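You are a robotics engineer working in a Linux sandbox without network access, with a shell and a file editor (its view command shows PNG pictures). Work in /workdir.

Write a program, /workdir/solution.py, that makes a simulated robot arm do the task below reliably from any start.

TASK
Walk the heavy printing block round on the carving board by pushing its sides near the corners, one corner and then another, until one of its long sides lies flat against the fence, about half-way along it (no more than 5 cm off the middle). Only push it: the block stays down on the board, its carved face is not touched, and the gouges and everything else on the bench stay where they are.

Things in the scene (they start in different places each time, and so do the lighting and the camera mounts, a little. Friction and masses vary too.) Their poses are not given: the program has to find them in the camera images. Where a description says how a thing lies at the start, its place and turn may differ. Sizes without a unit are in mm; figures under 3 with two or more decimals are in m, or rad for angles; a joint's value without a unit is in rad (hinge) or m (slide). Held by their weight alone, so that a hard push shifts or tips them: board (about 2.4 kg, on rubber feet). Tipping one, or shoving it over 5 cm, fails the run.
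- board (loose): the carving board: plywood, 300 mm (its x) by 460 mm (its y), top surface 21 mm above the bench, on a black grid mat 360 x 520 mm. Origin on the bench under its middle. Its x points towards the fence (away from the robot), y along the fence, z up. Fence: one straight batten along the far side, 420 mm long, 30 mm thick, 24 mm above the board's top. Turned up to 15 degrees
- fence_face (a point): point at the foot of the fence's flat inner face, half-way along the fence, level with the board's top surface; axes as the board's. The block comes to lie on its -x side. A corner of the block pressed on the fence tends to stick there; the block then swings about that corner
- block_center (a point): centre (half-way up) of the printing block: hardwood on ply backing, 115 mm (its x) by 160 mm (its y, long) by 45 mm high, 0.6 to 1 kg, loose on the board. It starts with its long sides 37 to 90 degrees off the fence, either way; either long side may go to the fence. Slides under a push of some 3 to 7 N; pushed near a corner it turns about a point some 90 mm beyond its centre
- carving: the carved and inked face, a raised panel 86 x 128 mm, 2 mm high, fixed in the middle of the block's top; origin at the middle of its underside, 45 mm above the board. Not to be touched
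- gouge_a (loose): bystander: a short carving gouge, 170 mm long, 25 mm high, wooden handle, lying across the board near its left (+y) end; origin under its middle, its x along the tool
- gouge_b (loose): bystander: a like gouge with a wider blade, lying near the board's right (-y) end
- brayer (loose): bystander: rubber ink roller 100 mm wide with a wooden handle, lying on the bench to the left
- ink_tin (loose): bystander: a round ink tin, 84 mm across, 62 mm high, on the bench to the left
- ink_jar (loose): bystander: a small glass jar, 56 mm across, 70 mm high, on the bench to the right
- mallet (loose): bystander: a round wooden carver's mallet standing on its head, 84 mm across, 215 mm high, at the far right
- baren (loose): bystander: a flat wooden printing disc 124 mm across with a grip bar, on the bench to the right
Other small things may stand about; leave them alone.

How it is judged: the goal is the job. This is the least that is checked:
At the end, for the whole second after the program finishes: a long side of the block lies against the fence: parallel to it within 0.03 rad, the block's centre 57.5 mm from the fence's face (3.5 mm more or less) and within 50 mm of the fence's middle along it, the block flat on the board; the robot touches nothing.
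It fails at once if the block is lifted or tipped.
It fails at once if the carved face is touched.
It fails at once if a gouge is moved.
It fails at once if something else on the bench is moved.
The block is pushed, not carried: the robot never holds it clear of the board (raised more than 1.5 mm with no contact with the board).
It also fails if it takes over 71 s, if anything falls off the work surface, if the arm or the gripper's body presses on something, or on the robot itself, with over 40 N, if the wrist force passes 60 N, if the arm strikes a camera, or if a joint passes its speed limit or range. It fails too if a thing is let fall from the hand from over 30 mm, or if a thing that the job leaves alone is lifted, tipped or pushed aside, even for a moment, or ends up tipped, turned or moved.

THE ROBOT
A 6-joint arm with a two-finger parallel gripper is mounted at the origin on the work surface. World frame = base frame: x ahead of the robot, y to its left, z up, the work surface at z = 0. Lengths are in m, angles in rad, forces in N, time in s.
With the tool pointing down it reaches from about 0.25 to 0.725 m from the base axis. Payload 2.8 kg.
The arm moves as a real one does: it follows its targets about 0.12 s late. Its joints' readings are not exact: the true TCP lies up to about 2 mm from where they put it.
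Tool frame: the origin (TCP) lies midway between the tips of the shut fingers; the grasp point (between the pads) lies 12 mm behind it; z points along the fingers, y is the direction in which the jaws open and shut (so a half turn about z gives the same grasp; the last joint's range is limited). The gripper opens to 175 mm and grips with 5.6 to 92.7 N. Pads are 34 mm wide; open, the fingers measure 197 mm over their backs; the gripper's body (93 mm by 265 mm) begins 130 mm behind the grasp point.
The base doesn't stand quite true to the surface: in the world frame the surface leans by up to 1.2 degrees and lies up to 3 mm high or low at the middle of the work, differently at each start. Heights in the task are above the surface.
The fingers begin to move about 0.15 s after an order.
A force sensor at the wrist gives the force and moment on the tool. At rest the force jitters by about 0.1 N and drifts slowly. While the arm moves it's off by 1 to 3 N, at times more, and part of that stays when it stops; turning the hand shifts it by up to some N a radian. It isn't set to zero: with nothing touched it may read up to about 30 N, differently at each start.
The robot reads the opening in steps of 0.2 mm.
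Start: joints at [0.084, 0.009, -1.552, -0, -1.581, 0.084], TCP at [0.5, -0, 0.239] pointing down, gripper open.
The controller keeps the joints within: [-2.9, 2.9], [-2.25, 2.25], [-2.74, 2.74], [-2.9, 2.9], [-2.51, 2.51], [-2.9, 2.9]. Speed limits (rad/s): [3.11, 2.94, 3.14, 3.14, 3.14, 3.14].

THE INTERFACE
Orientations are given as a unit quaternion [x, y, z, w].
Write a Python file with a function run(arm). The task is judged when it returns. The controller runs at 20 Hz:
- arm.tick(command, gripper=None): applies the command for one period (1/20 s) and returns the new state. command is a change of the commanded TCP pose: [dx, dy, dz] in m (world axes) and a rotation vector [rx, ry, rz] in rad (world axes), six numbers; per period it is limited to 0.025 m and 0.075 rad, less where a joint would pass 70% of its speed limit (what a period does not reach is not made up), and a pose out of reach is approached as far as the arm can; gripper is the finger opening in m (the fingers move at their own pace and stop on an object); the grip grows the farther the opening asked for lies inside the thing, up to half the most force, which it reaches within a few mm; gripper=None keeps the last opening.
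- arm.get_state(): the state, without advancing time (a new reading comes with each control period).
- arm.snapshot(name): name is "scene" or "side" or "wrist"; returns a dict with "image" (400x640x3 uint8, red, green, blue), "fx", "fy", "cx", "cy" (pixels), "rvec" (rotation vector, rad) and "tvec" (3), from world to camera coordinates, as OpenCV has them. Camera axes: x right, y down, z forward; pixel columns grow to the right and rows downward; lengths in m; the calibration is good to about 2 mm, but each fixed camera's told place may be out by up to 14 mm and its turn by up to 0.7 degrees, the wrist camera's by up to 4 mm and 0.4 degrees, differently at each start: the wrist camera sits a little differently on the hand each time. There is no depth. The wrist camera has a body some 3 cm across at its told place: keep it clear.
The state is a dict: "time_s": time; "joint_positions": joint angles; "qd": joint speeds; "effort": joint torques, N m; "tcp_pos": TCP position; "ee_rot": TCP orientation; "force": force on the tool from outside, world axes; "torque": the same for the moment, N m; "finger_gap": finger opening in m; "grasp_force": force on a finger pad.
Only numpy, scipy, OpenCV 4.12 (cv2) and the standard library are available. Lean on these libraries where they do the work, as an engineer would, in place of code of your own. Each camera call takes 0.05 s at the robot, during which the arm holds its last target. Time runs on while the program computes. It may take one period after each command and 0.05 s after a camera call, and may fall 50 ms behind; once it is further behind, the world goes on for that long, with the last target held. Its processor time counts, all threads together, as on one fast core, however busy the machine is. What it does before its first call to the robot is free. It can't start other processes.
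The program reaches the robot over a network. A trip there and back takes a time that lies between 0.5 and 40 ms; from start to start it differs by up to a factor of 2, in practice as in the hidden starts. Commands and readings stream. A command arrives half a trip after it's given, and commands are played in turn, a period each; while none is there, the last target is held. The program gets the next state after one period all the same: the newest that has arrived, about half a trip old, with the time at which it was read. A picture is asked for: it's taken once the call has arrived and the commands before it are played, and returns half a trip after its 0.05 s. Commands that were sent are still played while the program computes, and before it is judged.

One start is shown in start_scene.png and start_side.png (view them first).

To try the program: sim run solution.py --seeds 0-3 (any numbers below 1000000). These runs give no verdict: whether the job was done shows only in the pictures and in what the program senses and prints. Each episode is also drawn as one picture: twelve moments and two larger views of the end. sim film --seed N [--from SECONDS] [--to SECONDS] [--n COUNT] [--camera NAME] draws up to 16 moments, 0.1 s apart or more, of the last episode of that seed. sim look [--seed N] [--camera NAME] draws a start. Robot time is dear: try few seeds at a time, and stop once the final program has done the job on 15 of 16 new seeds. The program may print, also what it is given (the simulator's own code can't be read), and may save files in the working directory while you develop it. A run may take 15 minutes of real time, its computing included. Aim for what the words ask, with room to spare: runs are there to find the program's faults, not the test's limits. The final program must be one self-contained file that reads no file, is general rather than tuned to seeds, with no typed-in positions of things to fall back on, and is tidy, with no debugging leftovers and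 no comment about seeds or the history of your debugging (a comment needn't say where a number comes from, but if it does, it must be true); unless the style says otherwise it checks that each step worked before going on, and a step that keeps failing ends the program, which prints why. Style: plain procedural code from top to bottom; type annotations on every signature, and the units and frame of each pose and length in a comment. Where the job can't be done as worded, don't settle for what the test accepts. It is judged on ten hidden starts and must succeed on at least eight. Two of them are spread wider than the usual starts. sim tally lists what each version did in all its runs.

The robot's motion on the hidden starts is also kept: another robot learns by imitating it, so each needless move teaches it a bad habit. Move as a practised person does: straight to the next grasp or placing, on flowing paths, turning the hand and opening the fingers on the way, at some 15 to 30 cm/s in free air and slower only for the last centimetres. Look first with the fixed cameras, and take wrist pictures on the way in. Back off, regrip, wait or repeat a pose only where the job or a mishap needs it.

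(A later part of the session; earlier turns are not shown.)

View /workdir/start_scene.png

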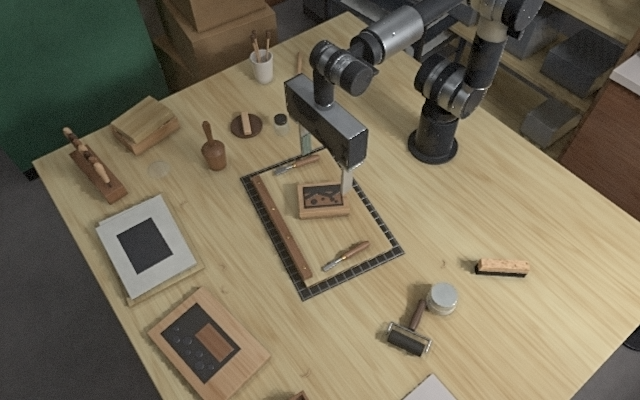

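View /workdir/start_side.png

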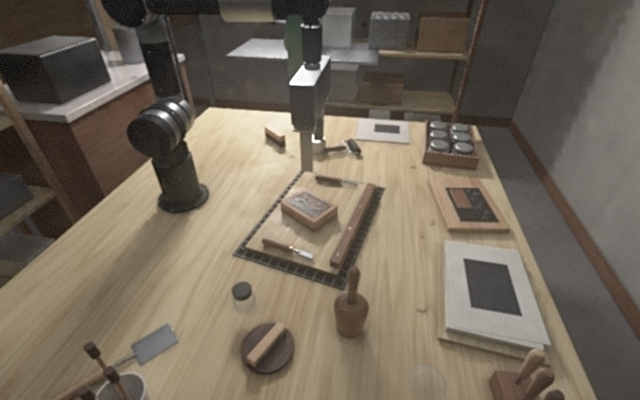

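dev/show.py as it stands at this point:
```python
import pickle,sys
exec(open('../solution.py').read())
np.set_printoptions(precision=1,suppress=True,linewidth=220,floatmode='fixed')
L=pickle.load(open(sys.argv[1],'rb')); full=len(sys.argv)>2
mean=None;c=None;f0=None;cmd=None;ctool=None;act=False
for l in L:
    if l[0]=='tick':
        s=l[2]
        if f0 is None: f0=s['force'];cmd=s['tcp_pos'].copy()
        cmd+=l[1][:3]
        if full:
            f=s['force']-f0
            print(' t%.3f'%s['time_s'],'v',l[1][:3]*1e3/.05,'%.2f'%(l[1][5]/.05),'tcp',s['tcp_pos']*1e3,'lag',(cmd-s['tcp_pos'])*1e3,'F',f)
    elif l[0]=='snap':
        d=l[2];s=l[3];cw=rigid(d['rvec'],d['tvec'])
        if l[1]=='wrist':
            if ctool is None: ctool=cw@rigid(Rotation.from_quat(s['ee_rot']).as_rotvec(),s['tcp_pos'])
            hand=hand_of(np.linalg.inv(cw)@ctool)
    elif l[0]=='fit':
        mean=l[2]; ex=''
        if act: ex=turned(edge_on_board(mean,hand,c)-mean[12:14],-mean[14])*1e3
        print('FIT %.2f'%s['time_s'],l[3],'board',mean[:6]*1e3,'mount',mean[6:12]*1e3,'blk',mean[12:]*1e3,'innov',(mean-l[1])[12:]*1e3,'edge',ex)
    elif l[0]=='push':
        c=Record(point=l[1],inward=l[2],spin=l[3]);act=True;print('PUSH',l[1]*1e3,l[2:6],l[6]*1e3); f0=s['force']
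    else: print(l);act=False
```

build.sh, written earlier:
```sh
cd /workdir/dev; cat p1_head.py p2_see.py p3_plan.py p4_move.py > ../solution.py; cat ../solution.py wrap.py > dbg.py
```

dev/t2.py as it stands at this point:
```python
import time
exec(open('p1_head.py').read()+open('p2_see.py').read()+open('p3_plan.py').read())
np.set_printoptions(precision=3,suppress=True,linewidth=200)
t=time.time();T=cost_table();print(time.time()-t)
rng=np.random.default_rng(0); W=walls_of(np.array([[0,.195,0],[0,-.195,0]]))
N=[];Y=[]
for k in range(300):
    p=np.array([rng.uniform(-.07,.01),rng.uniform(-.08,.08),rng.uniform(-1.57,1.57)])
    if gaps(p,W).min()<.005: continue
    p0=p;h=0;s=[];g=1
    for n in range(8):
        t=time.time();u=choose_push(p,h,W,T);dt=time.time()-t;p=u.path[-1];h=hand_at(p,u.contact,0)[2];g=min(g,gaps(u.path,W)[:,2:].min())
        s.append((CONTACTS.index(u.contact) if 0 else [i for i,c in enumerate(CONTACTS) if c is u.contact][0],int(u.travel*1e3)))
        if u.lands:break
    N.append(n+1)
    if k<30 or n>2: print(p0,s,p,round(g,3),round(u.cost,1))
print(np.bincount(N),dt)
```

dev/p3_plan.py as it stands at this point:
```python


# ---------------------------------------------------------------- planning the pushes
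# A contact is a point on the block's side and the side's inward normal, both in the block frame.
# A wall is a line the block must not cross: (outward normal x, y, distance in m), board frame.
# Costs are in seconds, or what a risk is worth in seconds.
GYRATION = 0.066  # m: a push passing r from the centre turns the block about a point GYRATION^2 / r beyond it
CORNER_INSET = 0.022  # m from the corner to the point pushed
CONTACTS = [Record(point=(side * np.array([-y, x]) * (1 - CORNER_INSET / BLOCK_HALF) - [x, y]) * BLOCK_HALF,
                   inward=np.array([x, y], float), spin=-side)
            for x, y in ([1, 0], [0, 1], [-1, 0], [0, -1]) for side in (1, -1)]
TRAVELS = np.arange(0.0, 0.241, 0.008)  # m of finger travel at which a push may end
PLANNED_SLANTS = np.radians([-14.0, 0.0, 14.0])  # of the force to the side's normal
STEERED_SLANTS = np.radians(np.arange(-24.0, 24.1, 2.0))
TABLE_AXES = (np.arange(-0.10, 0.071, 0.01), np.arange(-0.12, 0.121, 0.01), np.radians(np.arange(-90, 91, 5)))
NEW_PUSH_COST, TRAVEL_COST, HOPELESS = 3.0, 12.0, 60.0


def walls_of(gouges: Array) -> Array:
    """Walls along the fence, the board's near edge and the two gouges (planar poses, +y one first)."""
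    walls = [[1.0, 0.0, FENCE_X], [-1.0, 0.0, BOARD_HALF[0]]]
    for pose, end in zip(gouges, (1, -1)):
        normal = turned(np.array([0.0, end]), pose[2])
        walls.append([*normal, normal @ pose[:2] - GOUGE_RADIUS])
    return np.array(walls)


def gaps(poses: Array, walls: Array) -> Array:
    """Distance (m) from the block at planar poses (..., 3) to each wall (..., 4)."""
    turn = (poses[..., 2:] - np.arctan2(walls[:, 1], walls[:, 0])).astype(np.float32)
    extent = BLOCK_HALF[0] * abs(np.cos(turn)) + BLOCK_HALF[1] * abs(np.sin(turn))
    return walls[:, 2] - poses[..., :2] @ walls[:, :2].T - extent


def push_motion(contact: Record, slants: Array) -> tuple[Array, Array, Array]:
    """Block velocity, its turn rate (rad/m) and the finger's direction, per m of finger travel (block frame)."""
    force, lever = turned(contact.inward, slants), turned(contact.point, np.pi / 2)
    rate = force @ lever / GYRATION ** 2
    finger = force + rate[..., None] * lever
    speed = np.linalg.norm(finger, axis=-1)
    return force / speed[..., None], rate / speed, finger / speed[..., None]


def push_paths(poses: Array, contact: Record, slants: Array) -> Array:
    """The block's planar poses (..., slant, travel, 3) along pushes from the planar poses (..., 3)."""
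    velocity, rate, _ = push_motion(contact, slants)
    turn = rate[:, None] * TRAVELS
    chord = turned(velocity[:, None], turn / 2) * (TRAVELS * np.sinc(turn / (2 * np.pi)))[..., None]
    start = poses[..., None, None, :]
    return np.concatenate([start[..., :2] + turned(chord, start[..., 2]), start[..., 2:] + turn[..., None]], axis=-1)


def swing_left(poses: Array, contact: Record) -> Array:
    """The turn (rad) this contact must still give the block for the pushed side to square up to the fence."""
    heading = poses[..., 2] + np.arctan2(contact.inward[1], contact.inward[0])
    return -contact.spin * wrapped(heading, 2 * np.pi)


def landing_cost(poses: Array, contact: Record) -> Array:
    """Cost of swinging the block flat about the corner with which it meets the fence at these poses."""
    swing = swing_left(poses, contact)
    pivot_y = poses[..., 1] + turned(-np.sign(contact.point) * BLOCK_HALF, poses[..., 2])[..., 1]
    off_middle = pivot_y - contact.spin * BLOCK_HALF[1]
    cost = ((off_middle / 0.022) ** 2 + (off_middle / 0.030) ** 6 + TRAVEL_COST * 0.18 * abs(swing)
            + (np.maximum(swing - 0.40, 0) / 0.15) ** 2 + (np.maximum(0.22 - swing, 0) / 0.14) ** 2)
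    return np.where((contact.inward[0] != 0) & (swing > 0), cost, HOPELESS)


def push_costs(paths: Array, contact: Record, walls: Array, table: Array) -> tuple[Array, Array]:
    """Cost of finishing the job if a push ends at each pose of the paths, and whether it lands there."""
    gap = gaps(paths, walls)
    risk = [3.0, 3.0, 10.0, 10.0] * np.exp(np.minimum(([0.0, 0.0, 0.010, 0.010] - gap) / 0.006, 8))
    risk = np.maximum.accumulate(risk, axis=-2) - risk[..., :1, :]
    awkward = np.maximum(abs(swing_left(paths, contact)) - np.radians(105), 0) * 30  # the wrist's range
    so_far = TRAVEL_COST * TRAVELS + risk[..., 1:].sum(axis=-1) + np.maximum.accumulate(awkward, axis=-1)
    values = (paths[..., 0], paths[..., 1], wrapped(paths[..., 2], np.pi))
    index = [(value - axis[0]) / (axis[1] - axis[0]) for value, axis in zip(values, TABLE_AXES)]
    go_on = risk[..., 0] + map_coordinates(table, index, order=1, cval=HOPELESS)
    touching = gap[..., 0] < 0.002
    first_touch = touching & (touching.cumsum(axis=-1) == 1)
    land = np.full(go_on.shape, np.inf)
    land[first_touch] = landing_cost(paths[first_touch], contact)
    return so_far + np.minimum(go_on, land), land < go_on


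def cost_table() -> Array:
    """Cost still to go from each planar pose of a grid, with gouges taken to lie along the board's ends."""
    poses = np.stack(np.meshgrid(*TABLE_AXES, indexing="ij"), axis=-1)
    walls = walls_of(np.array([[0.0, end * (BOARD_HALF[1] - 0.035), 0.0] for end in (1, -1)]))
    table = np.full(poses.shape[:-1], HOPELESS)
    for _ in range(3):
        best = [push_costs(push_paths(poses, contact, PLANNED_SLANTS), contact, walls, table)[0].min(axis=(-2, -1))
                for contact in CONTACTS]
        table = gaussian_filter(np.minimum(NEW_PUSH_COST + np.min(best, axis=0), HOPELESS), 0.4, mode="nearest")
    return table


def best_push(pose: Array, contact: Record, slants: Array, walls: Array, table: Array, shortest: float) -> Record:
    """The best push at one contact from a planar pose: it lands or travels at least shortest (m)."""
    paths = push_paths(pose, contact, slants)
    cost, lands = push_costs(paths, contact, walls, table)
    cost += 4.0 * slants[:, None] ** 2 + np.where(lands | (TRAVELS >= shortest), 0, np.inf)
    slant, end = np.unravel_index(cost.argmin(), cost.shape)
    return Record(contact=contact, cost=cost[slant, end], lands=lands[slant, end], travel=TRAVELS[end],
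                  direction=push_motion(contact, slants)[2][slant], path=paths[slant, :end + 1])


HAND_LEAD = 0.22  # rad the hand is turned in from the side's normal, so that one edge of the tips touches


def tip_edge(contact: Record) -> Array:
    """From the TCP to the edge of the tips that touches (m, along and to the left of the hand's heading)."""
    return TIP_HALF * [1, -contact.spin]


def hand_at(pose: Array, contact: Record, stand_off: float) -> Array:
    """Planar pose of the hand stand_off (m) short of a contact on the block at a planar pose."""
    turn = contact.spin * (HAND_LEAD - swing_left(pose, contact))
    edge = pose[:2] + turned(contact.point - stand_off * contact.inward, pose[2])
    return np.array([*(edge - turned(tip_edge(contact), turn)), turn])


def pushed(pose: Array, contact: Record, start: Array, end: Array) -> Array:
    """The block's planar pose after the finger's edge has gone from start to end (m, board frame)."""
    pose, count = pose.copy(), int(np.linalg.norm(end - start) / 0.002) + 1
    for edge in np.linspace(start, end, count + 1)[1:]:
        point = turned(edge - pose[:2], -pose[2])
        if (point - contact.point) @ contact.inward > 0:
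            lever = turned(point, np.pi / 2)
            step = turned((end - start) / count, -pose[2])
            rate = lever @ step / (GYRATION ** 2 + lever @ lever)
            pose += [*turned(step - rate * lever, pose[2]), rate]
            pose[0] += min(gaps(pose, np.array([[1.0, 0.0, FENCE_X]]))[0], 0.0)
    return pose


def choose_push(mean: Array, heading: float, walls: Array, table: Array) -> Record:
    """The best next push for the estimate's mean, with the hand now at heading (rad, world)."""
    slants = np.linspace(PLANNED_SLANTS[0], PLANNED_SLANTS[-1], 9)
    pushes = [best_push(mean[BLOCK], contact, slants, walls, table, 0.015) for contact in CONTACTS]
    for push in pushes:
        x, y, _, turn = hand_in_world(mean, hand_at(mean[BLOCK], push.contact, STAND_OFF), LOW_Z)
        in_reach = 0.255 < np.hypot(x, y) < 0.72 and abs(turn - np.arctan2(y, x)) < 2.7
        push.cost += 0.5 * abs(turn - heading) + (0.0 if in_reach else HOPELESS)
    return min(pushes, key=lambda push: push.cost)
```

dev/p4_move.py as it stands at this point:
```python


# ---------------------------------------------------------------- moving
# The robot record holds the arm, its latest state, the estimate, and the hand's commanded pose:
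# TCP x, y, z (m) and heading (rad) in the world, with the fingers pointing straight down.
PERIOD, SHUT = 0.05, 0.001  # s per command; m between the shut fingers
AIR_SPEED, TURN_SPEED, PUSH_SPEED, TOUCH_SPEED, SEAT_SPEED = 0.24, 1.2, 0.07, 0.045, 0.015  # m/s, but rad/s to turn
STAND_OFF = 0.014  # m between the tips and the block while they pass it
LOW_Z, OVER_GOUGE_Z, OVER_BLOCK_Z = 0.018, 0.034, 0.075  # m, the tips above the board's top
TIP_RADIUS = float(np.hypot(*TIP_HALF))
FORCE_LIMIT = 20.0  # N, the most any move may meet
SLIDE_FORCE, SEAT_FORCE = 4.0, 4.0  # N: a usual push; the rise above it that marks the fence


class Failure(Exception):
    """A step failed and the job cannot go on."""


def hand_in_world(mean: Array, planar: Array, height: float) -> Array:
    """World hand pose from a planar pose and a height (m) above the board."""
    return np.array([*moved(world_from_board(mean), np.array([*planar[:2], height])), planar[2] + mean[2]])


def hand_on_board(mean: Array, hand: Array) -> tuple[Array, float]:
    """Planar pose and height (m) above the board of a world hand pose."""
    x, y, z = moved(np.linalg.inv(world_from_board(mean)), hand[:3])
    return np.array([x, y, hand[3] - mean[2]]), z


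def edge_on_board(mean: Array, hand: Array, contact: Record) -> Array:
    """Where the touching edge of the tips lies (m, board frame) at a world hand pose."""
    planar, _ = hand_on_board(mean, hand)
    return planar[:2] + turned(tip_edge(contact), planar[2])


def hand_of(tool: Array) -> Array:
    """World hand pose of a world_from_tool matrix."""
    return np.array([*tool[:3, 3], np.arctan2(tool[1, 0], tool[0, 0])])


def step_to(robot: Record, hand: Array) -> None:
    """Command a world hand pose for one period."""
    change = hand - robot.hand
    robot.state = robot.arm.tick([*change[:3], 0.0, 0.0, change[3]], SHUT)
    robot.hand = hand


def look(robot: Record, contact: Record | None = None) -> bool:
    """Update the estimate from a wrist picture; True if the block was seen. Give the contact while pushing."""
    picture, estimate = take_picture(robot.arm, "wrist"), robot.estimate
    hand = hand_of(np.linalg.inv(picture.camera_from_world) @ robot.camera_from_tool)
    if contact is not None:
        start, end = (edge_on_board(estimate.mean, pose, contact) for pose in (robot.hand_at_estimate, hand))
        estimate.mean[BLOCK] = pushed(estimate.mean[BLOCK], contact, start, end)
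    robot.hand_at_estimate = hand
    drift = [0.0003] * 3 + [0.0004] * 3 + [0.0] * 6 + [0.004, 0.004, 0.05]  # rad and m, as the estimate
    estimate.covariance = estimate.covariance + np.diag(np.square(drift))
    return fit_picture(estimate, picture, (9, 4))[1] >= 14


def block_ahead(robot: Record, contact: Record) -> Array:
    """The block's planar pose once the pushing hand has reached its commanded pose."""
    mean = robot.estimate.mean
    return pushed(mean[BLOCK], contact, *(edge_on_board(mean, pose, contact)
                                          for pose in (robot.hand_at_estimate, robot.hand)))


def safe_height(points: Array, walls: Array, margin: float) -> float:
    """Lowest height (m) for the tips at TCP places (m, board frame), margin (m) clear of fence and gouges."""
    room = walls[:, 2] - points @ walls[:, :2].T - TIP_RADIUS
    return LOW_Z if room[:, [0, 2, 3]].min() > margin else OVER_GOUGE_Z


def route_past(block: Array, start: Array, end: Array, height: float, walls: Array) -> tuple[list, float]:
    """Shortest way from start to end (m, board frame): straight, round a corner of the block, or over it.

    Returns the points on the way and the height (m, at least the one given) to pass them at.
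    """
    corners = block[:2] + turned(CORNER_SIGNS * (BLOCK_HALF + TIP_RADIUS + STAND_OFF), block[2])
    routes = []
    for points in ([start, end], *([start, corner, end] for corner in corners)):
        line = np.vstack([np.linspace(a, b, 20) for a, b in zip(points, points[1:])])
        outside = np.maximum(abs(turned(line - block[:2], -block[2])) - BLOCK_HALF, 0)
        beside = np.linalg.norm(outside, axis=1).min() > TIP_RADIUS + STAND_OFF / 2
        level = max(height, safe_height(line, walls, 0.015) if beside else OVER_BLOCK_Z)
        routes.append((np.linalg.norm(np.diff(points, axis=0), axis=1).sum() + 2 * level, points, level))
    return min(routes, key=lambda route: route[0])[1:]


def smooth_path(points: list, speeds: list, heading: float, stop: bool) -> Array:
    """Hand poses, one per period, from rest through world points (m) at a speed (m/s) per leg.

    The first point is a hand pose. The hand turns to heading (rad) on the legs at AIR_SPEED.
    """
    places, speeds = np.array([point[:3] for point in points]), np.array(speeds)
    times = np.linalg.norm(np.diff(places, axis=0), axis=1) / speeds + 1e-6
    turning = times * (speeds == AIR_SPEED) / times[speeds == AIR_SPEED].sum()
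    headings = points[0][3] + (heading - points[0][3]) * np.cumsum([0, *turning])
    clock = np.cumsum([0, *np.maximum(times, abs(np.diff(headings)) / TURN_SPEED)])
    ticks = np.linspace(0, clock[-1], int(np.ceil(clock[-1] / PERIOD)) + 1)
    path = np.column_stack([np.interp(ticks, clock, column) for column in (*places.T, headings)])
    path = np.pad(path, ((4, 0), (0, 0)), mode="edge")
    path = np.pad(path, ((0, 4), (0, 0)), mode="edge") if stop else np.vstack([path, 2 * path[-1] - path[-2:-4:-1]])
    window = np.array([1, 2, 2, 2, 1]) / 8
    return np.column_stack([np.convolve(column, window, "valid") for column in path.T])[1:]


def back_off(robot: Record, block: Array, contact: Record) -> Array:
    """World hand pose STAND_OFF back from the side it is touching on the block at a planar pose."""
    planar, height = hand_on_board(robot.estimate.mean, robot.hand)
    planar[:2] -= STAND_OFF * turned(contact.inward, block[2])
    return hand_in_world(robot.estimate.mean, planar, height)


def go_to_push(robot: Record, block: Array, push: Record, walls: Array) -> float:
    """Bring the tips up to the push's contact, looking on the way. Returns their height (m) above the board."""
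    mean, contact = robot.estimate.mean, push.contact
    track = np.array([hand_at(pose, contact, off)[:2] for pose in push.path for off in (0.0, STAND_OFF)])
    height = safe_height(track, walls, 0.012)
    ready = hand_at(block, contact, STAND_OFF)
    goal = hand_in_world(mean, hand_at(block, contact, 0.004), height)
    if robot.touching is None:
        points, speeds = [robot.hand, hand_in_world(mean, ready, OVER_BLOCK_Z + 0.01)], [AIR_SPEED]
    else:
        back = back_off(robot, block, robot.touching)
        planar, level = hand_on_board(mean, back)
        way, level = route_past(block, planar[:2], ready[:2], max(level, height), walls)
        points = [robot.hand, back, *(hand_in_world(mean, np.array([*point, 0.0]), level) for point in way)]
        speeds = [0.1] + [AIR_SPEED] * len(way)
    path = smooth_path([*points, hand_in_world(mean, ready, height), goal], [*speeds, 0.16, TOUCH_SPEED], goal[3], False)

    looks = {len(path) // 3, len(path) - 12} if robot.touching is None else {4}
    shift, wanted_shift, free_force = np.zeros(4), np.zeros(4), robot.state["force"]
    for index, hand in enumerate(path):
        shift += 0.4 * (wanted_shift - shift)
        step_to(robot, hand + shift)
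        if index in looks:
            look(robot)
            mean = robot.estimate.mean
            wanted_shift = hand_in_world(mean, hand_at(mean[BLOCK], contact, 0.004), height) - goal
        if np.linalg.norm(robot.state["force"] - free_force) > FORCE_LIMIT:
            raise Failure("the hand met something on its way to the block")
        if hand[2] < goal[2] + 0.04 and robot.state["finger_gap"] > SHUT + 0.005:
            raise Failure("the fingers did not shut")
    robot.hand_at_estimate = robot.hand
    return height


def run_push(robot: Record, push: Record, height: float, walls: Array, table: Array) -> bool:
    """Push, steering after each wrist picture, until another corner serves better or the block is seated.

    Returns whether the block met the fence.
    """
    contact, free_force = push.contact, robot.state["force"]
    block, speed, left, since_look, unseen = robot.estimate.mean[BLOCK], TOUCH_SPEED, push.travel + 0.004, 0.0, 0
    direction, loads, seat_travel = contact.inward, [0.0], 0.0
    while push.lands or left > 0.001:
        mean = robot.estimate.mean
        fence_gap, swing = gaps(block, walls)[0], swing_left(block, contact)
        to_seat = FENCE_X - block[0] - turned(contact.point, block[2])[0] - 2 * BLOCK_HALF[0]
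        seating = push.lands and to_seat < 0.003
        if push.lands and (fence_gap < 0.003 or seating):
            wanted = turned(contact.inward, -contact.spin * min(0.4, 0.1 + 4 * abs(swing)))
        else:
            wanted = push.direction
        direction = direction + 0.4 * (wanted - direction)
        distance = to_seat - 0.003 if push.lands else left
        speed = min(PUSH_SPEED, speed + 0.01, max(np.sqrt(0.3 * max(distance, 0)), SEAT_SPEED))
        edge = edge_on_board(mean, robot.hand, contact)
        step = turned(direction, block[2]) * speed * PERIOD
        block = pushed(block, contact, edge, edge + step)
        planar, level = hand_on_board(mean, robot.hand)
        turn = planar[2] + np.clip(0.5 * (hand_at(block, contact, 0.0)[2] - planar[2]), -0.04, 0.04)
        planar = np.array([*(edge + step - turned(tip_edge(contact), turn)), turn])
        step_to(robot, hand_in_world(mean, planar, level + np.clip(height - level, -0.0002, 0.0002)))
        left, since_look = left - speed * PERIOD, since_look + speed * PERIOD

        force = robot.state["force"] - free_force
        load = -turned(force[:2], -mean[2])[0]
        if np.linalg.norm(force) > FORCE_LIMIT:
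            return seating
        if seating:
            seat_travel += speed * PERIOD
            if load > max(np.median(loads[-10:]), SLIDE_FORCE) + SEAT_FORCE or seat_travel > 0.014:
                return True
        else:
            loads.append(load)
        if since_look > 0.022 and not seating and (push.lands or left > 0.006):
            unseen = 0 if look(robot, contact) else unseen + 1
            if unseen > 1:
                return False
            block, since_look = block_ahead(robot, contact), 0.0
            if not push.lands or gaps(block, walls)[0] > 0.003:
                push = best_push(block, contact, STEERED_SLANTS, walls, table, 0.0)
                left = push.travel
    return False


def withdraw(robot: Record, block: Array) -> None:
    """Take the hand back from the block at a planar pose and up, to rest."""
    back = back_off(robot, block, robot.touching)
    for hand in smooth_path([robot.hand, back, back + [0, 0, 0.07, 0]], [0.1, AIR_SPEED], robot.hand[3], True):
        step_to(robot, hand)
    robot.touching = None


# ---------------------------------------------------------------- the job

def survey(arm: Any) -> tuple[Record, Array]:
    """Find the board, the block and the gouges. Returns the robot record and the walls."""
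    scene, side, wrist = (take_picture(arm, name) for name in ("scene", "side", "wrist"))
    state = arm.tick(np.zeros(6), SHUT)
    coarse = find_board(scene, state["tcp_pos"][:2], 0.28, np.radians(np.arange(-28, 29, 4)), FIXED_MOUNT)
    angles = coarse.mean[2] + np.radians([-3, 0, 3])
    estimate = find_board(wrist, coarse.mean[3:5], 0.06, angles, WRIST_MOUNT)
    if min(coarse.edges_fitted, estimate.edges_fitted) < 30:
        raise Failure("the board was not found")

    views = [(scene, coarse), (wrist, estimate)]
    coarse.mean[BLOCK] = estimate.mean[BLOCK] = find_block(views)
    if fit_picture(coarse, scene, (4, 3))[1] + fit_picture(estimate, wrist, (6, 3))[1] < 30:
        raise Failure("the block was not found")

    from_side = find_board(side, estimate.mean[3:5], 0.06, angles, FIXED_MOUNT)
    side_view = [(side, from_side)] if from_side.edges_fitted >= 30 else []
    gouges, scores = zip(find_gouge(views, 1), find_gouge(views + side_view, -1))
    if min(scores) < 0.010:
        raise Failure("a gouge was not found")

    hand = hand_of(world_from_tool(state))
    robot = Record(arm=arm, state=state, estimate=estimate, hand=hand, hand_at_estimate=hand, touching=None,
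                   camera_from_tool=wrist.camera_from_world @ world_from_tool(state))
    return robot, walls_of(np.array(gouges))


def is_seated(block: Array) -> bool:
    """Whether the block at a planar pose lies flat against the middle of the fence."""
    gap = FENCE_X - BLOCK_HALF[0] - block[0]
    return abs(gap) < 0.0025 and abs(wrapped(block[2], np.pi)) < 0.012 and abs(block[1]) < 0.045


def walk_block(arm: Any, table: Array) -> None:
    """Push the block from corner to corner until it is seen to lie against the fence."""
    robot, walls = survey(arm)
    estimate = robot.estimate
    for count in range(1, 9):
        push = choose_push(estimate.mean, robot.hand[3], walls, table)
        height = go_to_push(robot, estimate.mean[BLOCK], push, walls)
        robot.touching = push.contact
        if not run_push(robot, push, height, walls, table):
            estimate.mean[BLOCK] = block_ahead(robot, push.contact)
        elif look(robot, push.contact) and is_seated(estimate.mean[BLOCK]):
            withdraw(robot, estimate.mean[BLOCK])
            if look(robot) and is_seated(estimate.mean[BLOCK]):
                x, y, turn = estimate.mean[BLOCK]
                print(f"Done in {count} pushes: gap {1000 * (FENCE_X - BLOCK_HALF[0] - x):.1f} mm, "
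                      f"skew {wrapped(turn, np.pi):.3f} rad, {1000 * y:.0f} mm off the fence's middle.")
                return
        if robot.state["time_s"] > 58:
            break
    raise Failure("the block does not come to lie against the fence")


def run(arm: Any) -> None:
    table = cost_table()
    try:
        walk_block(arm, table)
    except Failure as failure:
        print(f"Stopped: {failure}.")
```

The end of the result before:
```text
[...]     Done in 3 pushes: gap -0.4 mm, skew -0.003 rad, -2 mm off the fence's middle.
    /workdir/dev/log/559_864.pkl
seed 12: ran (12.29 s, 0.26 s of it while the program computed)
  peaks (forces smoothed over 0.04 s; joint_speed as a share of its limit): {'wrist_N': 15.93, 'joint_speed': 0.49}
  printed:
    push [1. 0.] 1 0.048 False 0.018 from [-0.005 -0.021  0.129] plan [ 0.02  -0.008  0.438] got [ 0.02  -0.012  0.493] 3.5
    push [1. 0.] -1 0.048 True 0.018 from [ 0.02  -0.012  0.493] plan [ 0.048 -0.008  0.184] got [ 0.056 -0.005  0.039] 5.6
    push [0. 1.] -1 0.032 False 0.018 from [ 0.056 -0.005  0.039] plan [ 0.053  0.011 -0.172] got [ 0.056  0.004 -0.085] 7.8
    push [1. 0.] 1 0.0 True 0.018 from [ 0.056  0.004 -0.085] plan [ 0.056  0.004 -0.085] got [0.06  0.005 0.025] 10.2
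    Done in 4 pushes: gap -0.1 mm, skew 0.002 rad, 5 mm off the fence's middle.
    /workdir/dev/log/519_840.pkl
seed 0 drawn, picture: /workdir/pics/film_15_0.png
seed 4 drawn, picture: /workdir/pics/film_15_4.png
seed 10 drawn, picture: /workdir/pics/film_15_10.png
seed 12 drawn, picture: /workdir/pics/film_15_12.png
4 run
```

```bash
cd /workdir/dev; python3 show.py log/592_935.pkl 1 | awk '/^PUSH/{n++} n>=2' | head -95 | sed 's/board.*blk/blk/'; python3 show.py log/519_840.pkl | sed 's/board.*blk/blk/';  python3 show.py log/559_864.pkl 
```

```text
PUSH [-57.5  58.0] (array([1.0, 0.0]), -1, np.float64(0.096), np.True_) [ 40.5 -19.9 289.5]
 t3.767 v [39.7 37.6 -0.7] 0.00 tcp [ 468.8 -114.6   41.5] lag [ 4.9  4.6 -1.8] F [-1.5 -0.2 -1.2]
 t3.817 v [41.4 48.8 -0.8] -0.19 tcp [ 470.0 -112.9   41.1] lag [ 5.8  5.3 -1.4] F [-1.7 -0.7 -0.8]
 t3.867 v [42.4 54.2 -0.9] -0.31 tcp [ 472.0 -111.1   40.7] lag [ 5.9  6.2 -1.1] F [-1.4 -1.0 -1.2]
 t3.917 v [41.7 54.8 -0.9] -0.37 tcp [ 474.4 -108.8   40.5] lag [ 5.6  6.7 -0.9] F [-1.8 -0.9 -1.7]
 t3.967 v [41.8 54.8 -0.9] -0.40 tcp [ 476.5 -106.3   40.2] lag [ 5.6  6.9 -0.7] F [-3.1 -3.1  0.5]
 t4.017 v [42.4 54.4 -0.9] -0.42 tcp [ 478.6 -103.7   40.0] lag [ 5.6  7.0 -0.5] F [-3.1 -2.1  0.7]
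 t4.067 v [43.3 53.8 -0.9] -0.43 tcp [ 480.7 -100.9   39.9] lag [ 5.6  7.0 -0.4] F [-4.1 -1.0 -0.1]
FIT 4.12 (21, 45) blk [-11.8 -38.0 825.2] innov [-0.4 -0.8  1.1] edge [-57.4  58.8]
 t4.167 v [44.8 52.7 -2.2] -0.38 tcp [484.6 -96.1  39.8] lag [ 3.9  4.8 -0.4] F [-3.5 -2.8  1.6]
 t4.217 v [45.4 52.1 -0.8] -0.41 tcp [486.1 -94.4  39.7] lag [ 4.8  5.6 -0.4] F [-3.3 -1.8  1.5]
 t4.267 v [46.3 51.4 -0.8] -0.43 tcp [487.8 -92.4  39.7] lag [ 5.3  6.2 -0.4] F [-4.0 -1.5 -0.7]
 t4.317 v [47.2 50.5 -0.9] -0.43 tcp [490.0 -90.1  39.7] lag [ 5.6  6.5 -0.5] F [-3.5 -1.9 -1.5]
 t4.367 v [48.3 49.5 -0.9] -0.44 tcp [492.3 -87.7  39.6] lag [ 5.6  6.5 -0.5] F [-3.6 -0.6 -0.7]
 t4.417 v [49.3 48.4 -0.9] -0.44 tcp [494.8 -85.2  39.5] lag [ 5.6  6.4 -0.4] F [-3.6 -1.2  0.9]
 t4.467 v [50.4 47.3 -0.9] -0.44 tcp [497.4 -82.7  39.5] lag [ 5.5  6.3 -0.4] F [-3.9 -0.6 -0.2]
FIT 4.53 (24, 44) blk [  2.7 -31.2 662.4] innov [ 0.3 -0.7 -7.7] edge [-57.6  58.7]
 t4.575 v [51.3 45.9 -5.0] -0.50 tcp [502.3 -78.2  39.3] lag [ 3.2  4.1 -0.5] F [-3.2  0.4  0.9]
 t4.625 v [53.1 43.7 -3.8] -0.47 tcp [503.8 -76.8  39.2] lag [ 4.3  4.8 -0.6] F [-3.9 -0.8  1.1]
 t4.675 v [54.5 42.0 -1.0] -0.45 tcp [505.7 -75.1  39.2] lag [ 5.2  5.3 -0.6] F [-3.5 -0.6  1.2]
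 t4.725 v [55.7 40.5 -1.0] -0.44 tcp [508.0 -73.3  39.1] lag [ 5.6  5.5 -0.6] F [-3.2 -1.0  0.5]
 t4.775 v [56.7 39.0 -1.1] -0.44 tcp [510.7 -71.2  39.1] lag [ 5.8  5.4 -0.6] F [-3.2 -1.1  1.7]
 t4.825 v [57.6 37.7 -1.1] -0.44 tcp [513.5 -69.2  39.0] lag [ 5.9  5.2 -0.6] F [-3.0 -0.6  2.7]
 t4.875 v [58.4 36.4 -1.1] -0.43 tcp [516.3 -67.2  38.9] lag [ 6.0  5.1 -0.6] F [-3.0  0.8  2.5]
FIT 4.92 (13, 45) blk [ 17.8 -26.7 501.4] innov [-0.1 -0.6 -6.8] edge [-57.5  58.6]
 t4.975 v [57.9 37.5 -0.1] -0.49 tcp [521.5 -63.8  38.7] lag [ 3.7  3.6 -0.3] F [-3.3 -0.2  0.8]
 t5.025 v [58.4 36.9 -1.1] -0.47 tcp [523.2 -62.6  38.6] lag [ 4.9  4.2 -0.3] F [-4.4 -0.0  1.2]
 t5.075 v [59.1 36.1 -1.1] -0.46 tcp [525.2 -61.2  38.6] lag [ 5.9  4.6 -0.3] F [-4.4  1.1 -0.3]
 t5.125 v [59.8 35.1 -1.1] -0.45 tcp [527.9 -59.6  38.6] lag [ 6.1  4.8 -0.4] F [-3.1  0.2 -2.1]
 t5.175 v [60.5 34.0 -1.1] -0.45 tcp [530.9 -57.9  38.6] lag [ 6.2  4.7 -0.4] F [-3.0  0.2 -1.1]
 t5.225 v [61.2 32.8 -1.1] -0.45 tcp [533.8 -56.1  38.5] lag [ 6.3  4.6 -0.4] F [-2.5 -0.1 -1.6]
 t5.275 v [61.9 31.5 -1.1] -0.45 tcp [536.8 -54.4  38.4] lag [ 6.4  4.5 -0.4] F [-3.4 -0.0 -0.1]
FIT 5.33 (10, 45) blk [ 32.6 -24.4 339.9] innov [-0.2 -0.7 -6.9] edge [-57.5  58.6]
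 t5.375 v [62.5 29.8  0.4] -0.50 tcp [542.4 -51.5  38.2] lag [ 4.0  3.0 -0.2] F [-4.0  0.6  1.3]
 t5.425 v [63.6 27.3 -1.1] -0.48 tcp [544.1 -50.5  38.2] lag [ 5.4  3.4 -0.2] F [-4.8 -0.0  0.4]
 t5.475 v [64.4 25.3 -1.1] -0.46 tcp [546.4 -49.4  38.2] lag [ 6.4  3.5 -0.3] F [-3.6 -0.4 -2.2]
 t5.525 v [65.0 23.5 -1.1] -0.45 tcp [549.3 -48.1  38.3] lag [ 6.7  3.5 -0.4] F [-3.1  0.2 -3.5]
 t5.575 v [64.0 27.3 -1.1] -0.46 tcp [552.5 -46.9  38.2] lag [ 6.7  3.6 -0.4] F [-2.3  0.5 -1.9]
 t5.625 v [63.7 29.1 -1.1] -0.46 tcp [555.7 -45.7  38.1] lag [ 6.6  3.8 -0.3] F [-3.0  0.3 -1.3]
 t5.675 v [63.8 29.6 -1.1] -0.47 tcp [558.9 -44.3  38.0] lag [ 6.6  4.0 -0.3] F [-2.7 -0.3  0.1]
FIT 5.72 (10, 45) blk [ 47.1 -24.2 175.3] innov [-0.3 -0.8 -7.1] edge [-57.5  58.6]
 t5.775 v [62.4 29.3 -1.2] -0.52 tcp [564.7 -41.8  37.8] lag [ 4.0  3.0 -0.2] F [-3.3 -0.3  2.0]
 t5.825 v [56.6 25.7 -1.0] -0.47 tcp [566.5 -40.9  37.8] lag [ 5.0  3.3 -0.2] F [-4.1 -0.5  1.0]
 t5.875 v [50.5 22.1 -0.8] -0.42 tcp [568.7 -39.8  37.8] lag [ 5.3  3.3 -0.3] F [-3.9 -0.5 -1.4]
 t5.925 v [44.5 17.4 -0.7] -0.37 tcp [571.4 -38.7  37.8] lag [ 4.9  3.1 -0.3] F [-3.2 -0.7 -2.1]
 t5.975 v [38.0 12.6 -0.6] -0.32 tcp [574.0 -37.6  37.8] lag [ 4.2  2.6 -0.3] F [-1.9 -0.5 -1.5]
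 t6.025 v [30.9  8.5 -0.5] -0.27 tcp [576.2 -36.7  37.7] lag [ 3.5  2.1 -0.2] F [-3.0  0.1 -0.1]
 t6.075 v [23.2  5.2 -0.4] -0.21 tcp [578.2 -35.9  37.6] lag [ 2.7  1.6 -0.2] F [-3.1  1.0  0.5]
 t6.125 v [14.7  3.0 -0.2] -0.15 tcp [579.9 -35.4  37.6] lag [ 1.8  1.2 -0.1] F [-3.3  0.5 -0.1]
 t6.175 v [14.6  1.9 -0.2] -0.12 tcp [581.0 -35.0  37.6] lag [ 1.3  0.9 -0.2] F [-2.9  1.0 -0.4]
 t6.225 v [14.6  1.1 -0.2] -0.11 tcp [581.8 -34.7  37.6] lag [ 1.3  0.7 -0.2] F [-2.5  1.2 -0.2]
 t6.275 v [14.6  0.7 -0.2] -0.10 tcp [582.5 -34.5  37.7] lag [ 1.3  0.5 -0.3] F [-3.4  0.6 -1.3]
 t6.325 v [14.7  0.5 -0.2] -0.09 tcp [583.2 -34.4  37.7] lag [ 1.3  0.4 -0.3] F [-3.2  0.7 -2.3]
 t6.375 v [14.7  0.6 -0.2] -0.09 tcp [583.9 -34.3  37.7] lag [ 1.3  0.3 -0.3] F [-2.9  0.6 -2.4]
 t6.425 v [14.7  0.7 -0.2] -0.09 tcp [584.6 -34.2  37.8] lag [ 1.4  0.3 -0.4] F [-2.9  0.7 -3.0]
 t6.475 v [14.7  0.8 -0.2] -0.09 tcp [584.9 -34.1  37.8] lag [ 1.8  0.2 -0.4] F [-5.8  0.8 -1.6]
 t6.525 v [14.7  1.0 -0.2] -0.09 tcp [584.9 -34.0  37.7] lag [ 2.5  0.2 -0.4] F [-8.0  1.6  1.2]
('end', True)
FIT 6.58 (17, 46) blk [ 61.3 -24.6 -22.3] innov [-0.2 -0.7 -9.5] edge 
 t6.625 v [-12.0   2.9   0.2] 0.00 tcp [585.0 -33.8  37.7] lag [ 1.9  0.2 -0.3] F [-11.8   2.1   5.4]
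 t6.675 v [-36.1   8.6   0.5] 0.00 tcp [585.0 -33.8  37.7] lag [ 0.1  0.6 -0.3] F [-11.7   1.0   5.4]
 t6.725 v [-59.4   9.0   0.9] 0.02 tcp [585.0 -33.7  37.7] lag [-2.9  0.9 -0.2] F [-9.4 -0.7  5.9]
 t6.775 v [-78.3 -22.3   1.4] 0.17 tcp [584.6 -33.5  37.5] lag [-6.4 -0.4  0.0] F [-0.5  0.3 -1.4]
 t6.825 v [-81.5 -82.6   1.8] 0.43 tcp [583.1 -33.5  37.1] lag [-8.9 -4.6  0.5] F [-0.1  0.1 -1.0]
FIT 6.88 (17, 48) blk [ 61.3 -24.6 -22.0] innov [0.0 0.0 0.3] edge 
 t6.933 v [ -72.8 -145.8    1.8] 0.69 tcp [575.9 -34.8  37.4] lag [ -5.4 -10.5   0.3] F [-0.9  2.7 -0.5]
 t6.983 v [ -64.8 -203.6    2.0] 0.92 tcp [573.9 -37.2  38.0] lag [ -6.7 -18.2  -0.2] F [ 0.8  2.6 -0.5]
 t7.033 v [ -61.1 -229.8    2.0] 1.02 tcp [571.7 -42.5  38.4] lag [ -7.5 -24.4  -0.5] F [-0.6  2.4 -0.9]
 t7.083 v [ -61.1 -229.8    2.1] 1.02 tcp [568.9 -50.7  38.6] lag [ -7.8 -27.7  -0.6] F [-1.3  1.9 -2.5]
 t7.133 v [ -61.1 -229.8    2.1] 1.02 tcp [565.9 -61.0  38.7] lag [ -7.8 -29.0  -0.6] F [-0.5  0.2 -2.0]
 t7.183 v [ -61.1 -229.8    2.1] 1.02 tcp [562.8 -72.3  38.8] lag [ -7.8 -29.2  -0.6] F [-1.0 -0.4 -1.0]
 t7.233 v [ -54.7 -216.5    1.9] 0.96 tcp [559.8 -83.9  38.9] lag [ -7.6 -28.4  -0.6] F [-2.0 -1.3 -1.0]
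 t7.283 v [ -35.3 -175.7    1.4] 0.77 tcp [556.9 -95.4  39.1] lag [ -6.4 -25.6  -0.7] F [-0.2 -0.7 -0.1]
 t7.333 v [  -9.2 -120.9    0.8] 0.51 tcp [ 554.2 -106.2   39.2] lag [ -4.2 -20.9  -0.8] F [-0.3 -0.7 -0.1]
 t7.383 v [ 16.9 -66.0   0.1] 0.26 tcp [ 552.3 -115.4   39.3] lag [ -1.5 -15.0  -0.9] F [-1.3 -3.3 -0.6]
 t7.433 v [ 36.7 -24.5  -0.4] 0.07 tcp [ 550.9 -122.3   39.3] lag [ 1.8 -9.4 -0.9] F [-2.8 -1.6 -1.5]
 t7.483 v [ 43.4 -10.3  -0.6] 0.00 tcp [ 551.0 -126.8   39.6] lag [ 3.9 -5.4 -1.2] F [-2.8 -2.2 -0.3]
 t7.533 v [ 43.4 -10.3  -0.6] 0.00 tcp [ 552.7 -129.3   40.0] lag [ 4.3 -3.4 -1.6] F [-1.9 -1.0 -0.7]
PUSH [-57.5 -58.0] (array([1.0, 0.0]), 1, np.float64(0.0), np.True_) [ 61.3 -24.6 -22.3]
 t7.583 v [14.2 -4.5 -0.2] 0.00 tcp [ 555.3 -130.6   40.2] lag [ 2.5 -2.3 -1.8] F [0.2 0.0 0.0]
 t7.633 v [14.0 -5.2 -0.2] 0.00 tcp [ 557.7 -131.2   40.0] lag [ 0.8 -1.9 -1.7] F [ 0.9  1.1 -0.0]
 t7.683 v [13.9 -5.6 -0.2] 0.00 tcp [ 559.1 -131.5   39.6] lag [ 0.1 -1.9 -1.3] F [ 1.5  0.6 -0.3]
 t7.733 v [13.8 -5.8 -0.2] 0.00 tcp [ 559.6 -131.7   39.1] lag [ 0.3 -2.0 -0.8] F [ 0.8  0.6 -0.4]
 t7.783 v [13.8 -5.9 -0.2] 0.00 tcp [ 559.9 -132.1   38.9] lag [ 0.6 -2.0 -0.6] F [ 0.7  0.7 -0.2]
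 t7.833 v [13.2 -6.8 -0.1] 0.05 tcp [ 560.4 -132.5   38.8] lag [ 0.8 -1.9 -0.5] F [ 0.9  0.7 -0.7]
 t7.883 v [13.0 -7.1 -0.1] 0.07 tcp [ 561.0 -133.0   38.9] lag [ 0.8 -1.7 -0.6] F [ 1.9  0.7 -0.1]
 t7.933 v [13.0 -7.1 -0.1] 0.08 tcp [ 561.4 -133.5   38.9] lag [ 1.1 -1.6 -0.6] F [-0.5  2.2 -0.4]
 t7.983 v [13.0 -6.9 -0.1] 0.09 tcp [ 561.8 -133.9   38.9] lag [ 1.3 -1.5 -0.6] F [-0.9  2.1  0.1]
 t8.033 v [13.1 -6.7 -0.1] 0.09 tcp [ 562.4 -134.5   38.8] lag [ 1.4 -1.3 -0.6] F [-1.1  1.6  0.8]
 t8.083 v [13.2 -6.4 -0.1] 0.09 tcp [ 563.0 -135.0   38.8] lag [ 1.5 -1.1 -0.6] F [-1.4  0.5 -0.1]
 t8.133 v [13.2 -6.4 -0.1] 0.09 tcp [ 563.7 -135.4   38.8] lag [ 1.4 -0.9 -0.6] F [-1.4  0.4 -0.0]
 t8.183 v [13.2 -6.4 -0.1] 0.09 tcp [ 563.8 -135.7   38.8] lag [ 2.0 -1.0 -0.5] F [-4.3  4.0  3.1]
 t8.233 v [13.2 -6.5 -0.1] 0.09 tcp [ 563.7 -135.8   38.8] lag [ 2.7 -1.2 -0.5] F [-6.6  5.9  5.6]
 t8.283 v [13.1 -6.7 -0.1] 0.09 tcp [ 563.7 -135.9   38.8] lag [ 3.4 -1.5 -0.5] F [-9.0  7.1  7.8]
('end', True)
FIT 0.26 (56, 0) blk [0.0 0.0 0.0] innov [0.0 0.0 0.0] edge 
FIT 0.26 (85, 0) blk [0.0 0.0 0.0] innov [0.0 0.0 0.0] edge 
FIT 0.26 (56, 42) blk [ -6.1 -20.7 126.2] innov [-0.1  1.8 39.0] edge 
FIT 0.26 (85, 39) blk [ -5.4 -21.1 128.6] innov [ 0.6  1.4 41.3] edge 
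FIT 0.26 (54, 0) blk [0.0 0.0 0.0] innov [0.0 0.0 0.0] edge 
FIT 1.17 (81, 48) blk [ -5.1 -21.3 129.8] innov [ 0.3 -0.1  1.2] edge 
FIT 1.92 (48, 47) blk [ -5.0 -21.4 129.8] innov [ 0.1 -0.1 -0.0] edge 
PUSH [-57.5 -58.0] (array([1.0, 0.0]), 1, np.float64(0.048), np.False_) [ 20.3  -8.2 437.5]
FIT 2.87 (23, 42) blk [  2.6 -17.9 223.2] innov [ 0.1  0.5 10.4] edge [-58.7 -58.7]
FIT 3.27 (18, 41) blk [ 14.1 -13.1 401.0] innov [-0.8  0.1 10.2] edge [-57.9 -58.7]
('end', False)
FIT 3.77 (20, 43) blk [ 19.6 -11.1 502.4] innov [0.0 0.9 9.2] edge 
PUSH [-57.5  58.0] (array([1.0, 0.0]), -1, np.float64(0.048), np.True_) [ 48.1  -7.6 184.2]
FIT 4.83 (10, 42) blk [ 26.3  -9.3 429.8] innov [-0.4  0.5 -6.8] edge [-57.5  57.5]
FIT 5.22 (16, 44) blk [ 41.4  -7.6 257.9] innov [-0.3 -0.8 -9.1] edge [-57.6  57.4]
FIT 5.62 (20, 44) blk [53.8 -6.5 83.2] innov [-0.5 -0.7 -8.8] edge [-57.6  57.5]
('end', False)
FIT 5.93 (21, 48) blk [56.6 -6.2 40.3] innov [ 0.6 -0.8  1.1] edge 
PUSH [-35.5 -80.0] (array([0.0, 1.0]), -1, np.float64(0.032), np.False_) [  53.0   11.5 -172.1]
FIT 7.83 (17, 29) blk [ 56.0  -0.5 -40.5] innov [ 0.3 -1.0 -6.9] edge [-36.7 -79.2]
('end', False)
FIT 8.13 (18, 29) blk [ 55.6   3.3 -89.4] innov [-0.2 -0.5 -4.6] edge 
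PUSH [-57.5 -58.0] (array([1.0, 0.0]), 1, np.float64(0.0), np.True_) [ 55.8   3.9 -84.8]
('end', True)
FIT 10.28 (19, 43) blk [62.8  4.6  3.0] innov [ 0.7 -0.0 -1.6] edge 
FIT 10.99 (62, 48) blk [62.6  4.9  1.8] innov [-0.2  0.3 -1.1] edge 
FIT 0.21 (67, 0) board [   6.3    3.1 -179.2  564.3 -121.6   21.1] mount [-0.8  1.1 -1.6 -0.2 -0.4 -0.3] blk [0.0 0.0 0.0] innov [0.0 0.0 0.0] edge 
FIT 0.21 (98, 0) board [   3.4    9.1 -179.6  556.8 -134.2   19.0] mount [-0.9 -0.9 -0.2  0.1 -0.3  1.4] blk [0.0 0.0 0.0] innov [0.0 0.0 0.0] edge 
FIT 0.21 (67, 48) board [   6.8    3.9 -179.5  564.7 -121.5   21.1] mount [-0.7  1.3 -1.7 -0.3 -0.5 -0.6] blk [  4.6 -63.1  76.7] innov [ -1.4   1.4 -10.6] edge 
FIT 0.21 (98, 48) board [   3.3    9.8 -179.6  556.9 -134.2   18.9] mount [-1.0 -0.9 -0.2  0.1 -0.3  1.4] blk [  4.6 -63.2  74.7] innov [ -1.4   1.3 -12.5] edge 
FIT 0.21 (54, 0) board [   3.7    9.3 -171.2  558.8 -128.2   21.9] mount [ 5.0 -1.7  2.1  0.1 -4.2 -5.2] blk [0.0 0.0 0.0] innov [0.0 0.0 0.0] edge 
FIT 1.17 (77, 45) board [   2.8    9.7 -180.0  558.0 -136.3   18.9] mount [-1.0 -1.8 -0.9 -1.4  0.8  1.6] blk [  4.7 -63.6  75.3] innov [ 0.1 -0.4  0.5] edge 
FIT 2.02 (31, 48) board [   3.1   10.2 -178.7  558.9 -136.2   18.7] mount [-1.0 -1.9  0.4 -1.5  1.6  1.8] blk [  4.8 -64.1  74.0] innov [ 0.0 -0.5 -1.3] edge 
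PUSH [-35.5 -80.0] (array([0.0, 1.0]), -1, np.float64(0.096), np.False_) [  21.2    5.5 -426.3]
FIT 2.98 (14, 36) board [   2.7   11.1 -178.6  559.0 -136.2   18.6] mount [-0.7 -2.3  0.4 -1.3  1.7  1.8] blk [  5.4 -55.8  19.6] innov [-0.0 -0.7  1.0] edge [-36.6 -79.6]
FIT 3.38 (14, 37) board [   2.3   11.9 -178.6  559.1 -136.2   18.7] mount [-0.3 -2.5  0.4 -1.1  1.9  1.8] blk [   8.0  -38.3 -115.5] innov [ 0.5 -0.3 -8.2] edge [-36.3 -79.6]
FIT 3.77 (17, 37) board [   2.3   12.8 -178.5  559.1 -136.0   18.8] mount [ 0.0 -2.7  0.5 -1.0  2.0  1.8] blk [  13.4  -21.1 -250.7] innov [ 0.7 -0.5 -7.7] edge [-36.3 -79.7]
('end', False)
FIT 4.53 (24, 38) board [   2.4   13.2 -178.4  559.2 -135.7   18.9] mount [-0.0 -2.7  0.5 -1.0  2.0  1.8] blk [  21.2   -2.1 -438.0] innov [ 0.7 -1.4 -5.6] edge 
PUSH [-57.5 -58.0] (array([1.0, 0.0]), 1, np.float64(0.048), np.True_) [  50.9   -2.0 -134.5]
FIT 6.23 (18, 44) board [   2.1   13.5 -178.5  559.3 -135.5   18.9] mount [ 0.2 -2.5  0.4 -1.1  2.3  1.9] blk [  29.7   -2.7 -362.0] innov [-0.6 -0.1  1.1] edge [-57.3 -57.9]
FIT 6.63 (17, 44) board [   1.8   13.8 -178.2  559.4 -135.3   19.0] mount [ 0.4 -2.5  0.8 -1.2  2.3  1.9] blk [  44.4   -3.5 -203.2] innov [-0.4  0.3  4.7] edge [-57.2 -57.9]
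FIT 7.18 (24, 45) board [   1.6   13.9 -177.7  559.5 -135.3   19.0] mount [ 0.4 -2.5  1.3 -1.3  2.2  1.9] blk [59.2 -3.5 -2.3] innov [-0.7  0.6 10.1] edge [-57.1 -57.7]
('end', True)
FIT 7.68 (28, 45) board [   1.3   13.5 -177.4  559.6 -135.2   18.9] mount [ 0.5 -2.5  1.4 -1.3  2.2  1.9] blk [61.5 -3.1 25.1] innov [ 1.0 -0.1 -0.5] edge 
FIT 7.99 (25, 47) board [   1.1   13.6 -177.5  559.5 -135.2   18.9] mount [ 0.5 -2.5  1.4 -1.3  2.3  1.9] blk [61.6 -3.1 25.1] innov [ 0.1 -0.0 -0.0] edge 
PUSH [-57.5  58.0] (array([1.0, 0.0]), -1, np.float64(0.0), np.True_) [61.5 -3.1 25.1]
('end', True)
FIT 9.49 (28, 45) board [   2.2   12.2 -178.1  559.6 -135.7   18.5] mount [-0.2 -2.6  1.1 -1.5  1.9  1.8] blk [63.0 -2.5 -2.2] innov [ 0.6  1.3 -3.2] edge 
FIT 10.19 (52, 48) board [   2.6   11.8 -178.0  559.7 -135.9   18.5] mount [-0.4 -2.7  0.9 -1.4  1.8  1.8] blk [62.9 -2.5 -2.7] innov [-0.2  0.0 -0.5] edge
```

```bash
cd /workdir/dev; python3 - <<'E'
s=open('p3_plan.py').read()
s=s.replace("GYRATION = 0.066","GYRATION = 0.062")
s=s.replace("[-14.0, 0.0, 14.0]","[-18.0, 0.0, 18.0]").replace("np.arange(-24.0, 24.1, 2.0))","np.arange(-30.0, 30.1, 2.0))\nSWING_SLANT = 0.1  # rad of the finger's path to the side's normal once a corner is on the fence")
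a=s.index("def landing_cost"); b=s.index("def push_costs")
s=s[:a]+'''def landing_cost(poses: Array, contact: Record) -> Array:
    """Cost of swinging the block flat from these poses, at which a corner has just met the fence.

    If it has turned past square, that takes one more push, at the side's other corner.
    """
    swing = swing_left(poses, contact)
    edge = poses[..., :2] + turned(contact.point, poses[..., 2])
    travel = np.maximum(FENCE_X - 2 * BLOCK_HALF[0] - edge[..., 0], 0)
    off_middle = edge[..., 1] + contact.spin * (abs(contact.point[1]) - travel * np.sin(swing / 2 + SWING_SLANT))
    cost = ((off_middle / 0.022) ** 2 + (off_middle / 0.030) ** 6 + TRAVEL_COST * travel + NEW_PUSH_COST * (swing < 0)
            + (np.maximum(swing - 0.35, 0) / 0.15) ** 2 + np.clip(1 - swing / 0.2, 0, 1) ** 2 * 2.5)
    return np.where((contact.inward[0] != 0) & (swing > -0.2), cost, HOPELESS)


'''+s[b:]
s=s.replace("touching = gap[..., 0] < 0.002","touching = gap[..., 0] < -0.001")
open('p3_plan.py','w').write(s)
s=open('p4_move.py').read()
s=s.replace('''        fence_gap, swing = gaps(block, walls)[0], swing_left(block, contact)
        to_seat = FENCE_X - block[0] - turned(contact.point, block[2])[0] - 2 * BLOCK_HALF[0]
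''','''        to_seat = FENCE_X - block[0] - turned(np.sign(contact.point) * [-1, 1] * BLOCK_HALF, block[2])[0]
''').replace('''        if push.lands and (fence_gap < 0.003 or seating):
            wanted = turned(contact.inward, -contact.spin * min(0.4, 0.1 + 4 * abs(swing)))
        else:
            wanted = push.direction
''','''        swinging = push.lands and gaps(block, walls)[0] < 0.0005
        wanted = turned(contact.inward, -contact.spin * SWING_SLANT) if swinging else push.direction
''').replace("gaps(block, walls)[0] > 0.003","gaps(block, walls)[0] > 0.0005")
open('p4_move.py','w').write(s)
E
sh build.sh; cd ..; sim run dev/dbg.py --seeds 4,10,12,15
```

```text
seed 4: ran (8.83 s, 0.21 s of it while the program computed)
  peaks (forces smoothed over 0.04 s; joint_speed as a share of its limit): {'wrist_N': 14.91, 'joint_speed': 0.39}
  printed:
    push [1. 0.] 1 0.032 False 0.018 from [-0.024 -0.049  0.73 ] plan [-0.015 -0.03   0.932] got [-0.016 -0.02   0.968] 3.1
    push [1. 0.] -1 0.088 True 0.018 from [-0.016 -0.02   0.968] plan [0.037 0.    0.41 ] got [ 0.061 -0.005 -0.014] 6.8
    Done in 2 pushes: gap -0.7 mm, skew 0.001 rad, -5 mm off the fence's middle.
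    /workdir/dev/log/591_934.pkl
seed 10: ran (9.74 s, 0.21 s of it while the program computed)
  peaks (forces smoothed over 0.04 s; joint_speed as a share of its limit): {'wrist_N': 17.8, 'joint_speed': 0.45}
  printed:
    push [0. 1.] -1 0.10400000000000001 False 0.034 from [ 0.005 -0.063  0.075] plan [ 0.011 -0.008 -0.628] got [ 0.019 -0.008 -0.543] 4.4
    push [1. 0.] 1 0.048 True 0.018 from [ 0.019 -0.008 -0.543] plan [ 0.048 -0.012 -0.222] got [ 0.062 -0.007  0.005] 7.7
    Done in 2 pushes: gap -0.7 mm, skew 0.000 rad, -6 mm off the fence's middle.
    /workdir/dev/log/559_864.pkl
seed 12: ran (8.07 s, 0.2 s of it while the program computed)
  peaks (forces smoothed over 0.04 s; joint_speed as a share of its limit): {'wrist_N': 15.45, 'joint_speed': 0.42}
  printed:
    push [1. 0.] 1 0.056 False 0.018 from [-0.005 -0.021  0.129] plan [ 0.022 -0.007  0.518] got [ 0.02  -0.01   0.496] 3.4
    push [1. 0.] -1 0.048 True 0.018 from [ 0.02  -0.01   0.496] plan [ 0.051 -0.009  0.192] got [ 0.061 -0.015 -0.015] 6.0
    Done in 2 pushes: gap -0.2 mm, skew 0.000 rad, -16 mm off the fence's middle.
    /workdir/dev/log/520_840.pkl
seed 15: ran (8.52 s, 0.19 s of it while the program computed)
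  peaks (forces smoothed over 0.04 s; joint_speed as a share of its limit): {'wrist_N': 14.91, 'joint_speed': 0.36}
  printed:
    push [1. 0.] -1 0.07200000000000001 False 0.018 from [-0.025  0.029 -0.222] plan [ 0.007  0.001 -0.704] got [ 0.004  0.009 -0.696] 3.4
    push [1. 0.] 1 0.064 True 0.018 from [ 0.004  0.009 -0.696] plan [ 0.044  0.002 -0.29 ] got [0.062 0.006 0.004] 6.5
    Done in 2 pushes: gap 0.3 mm, skew 0.005 rad, 7 mm off the fence's middle.
    /workdir/dev/log/549_049.pkl
seed 4 drawn, picture: /workdir/pics/film_19_4.png
seed 10 drawn, picture: /workdir/pics/film_19_10.png
seed 12 drawn, picture: /workdir/pics/film_19_12.png
seed 15 drawn, picture: /workdir/pics/film_19_15.png
4 run
```

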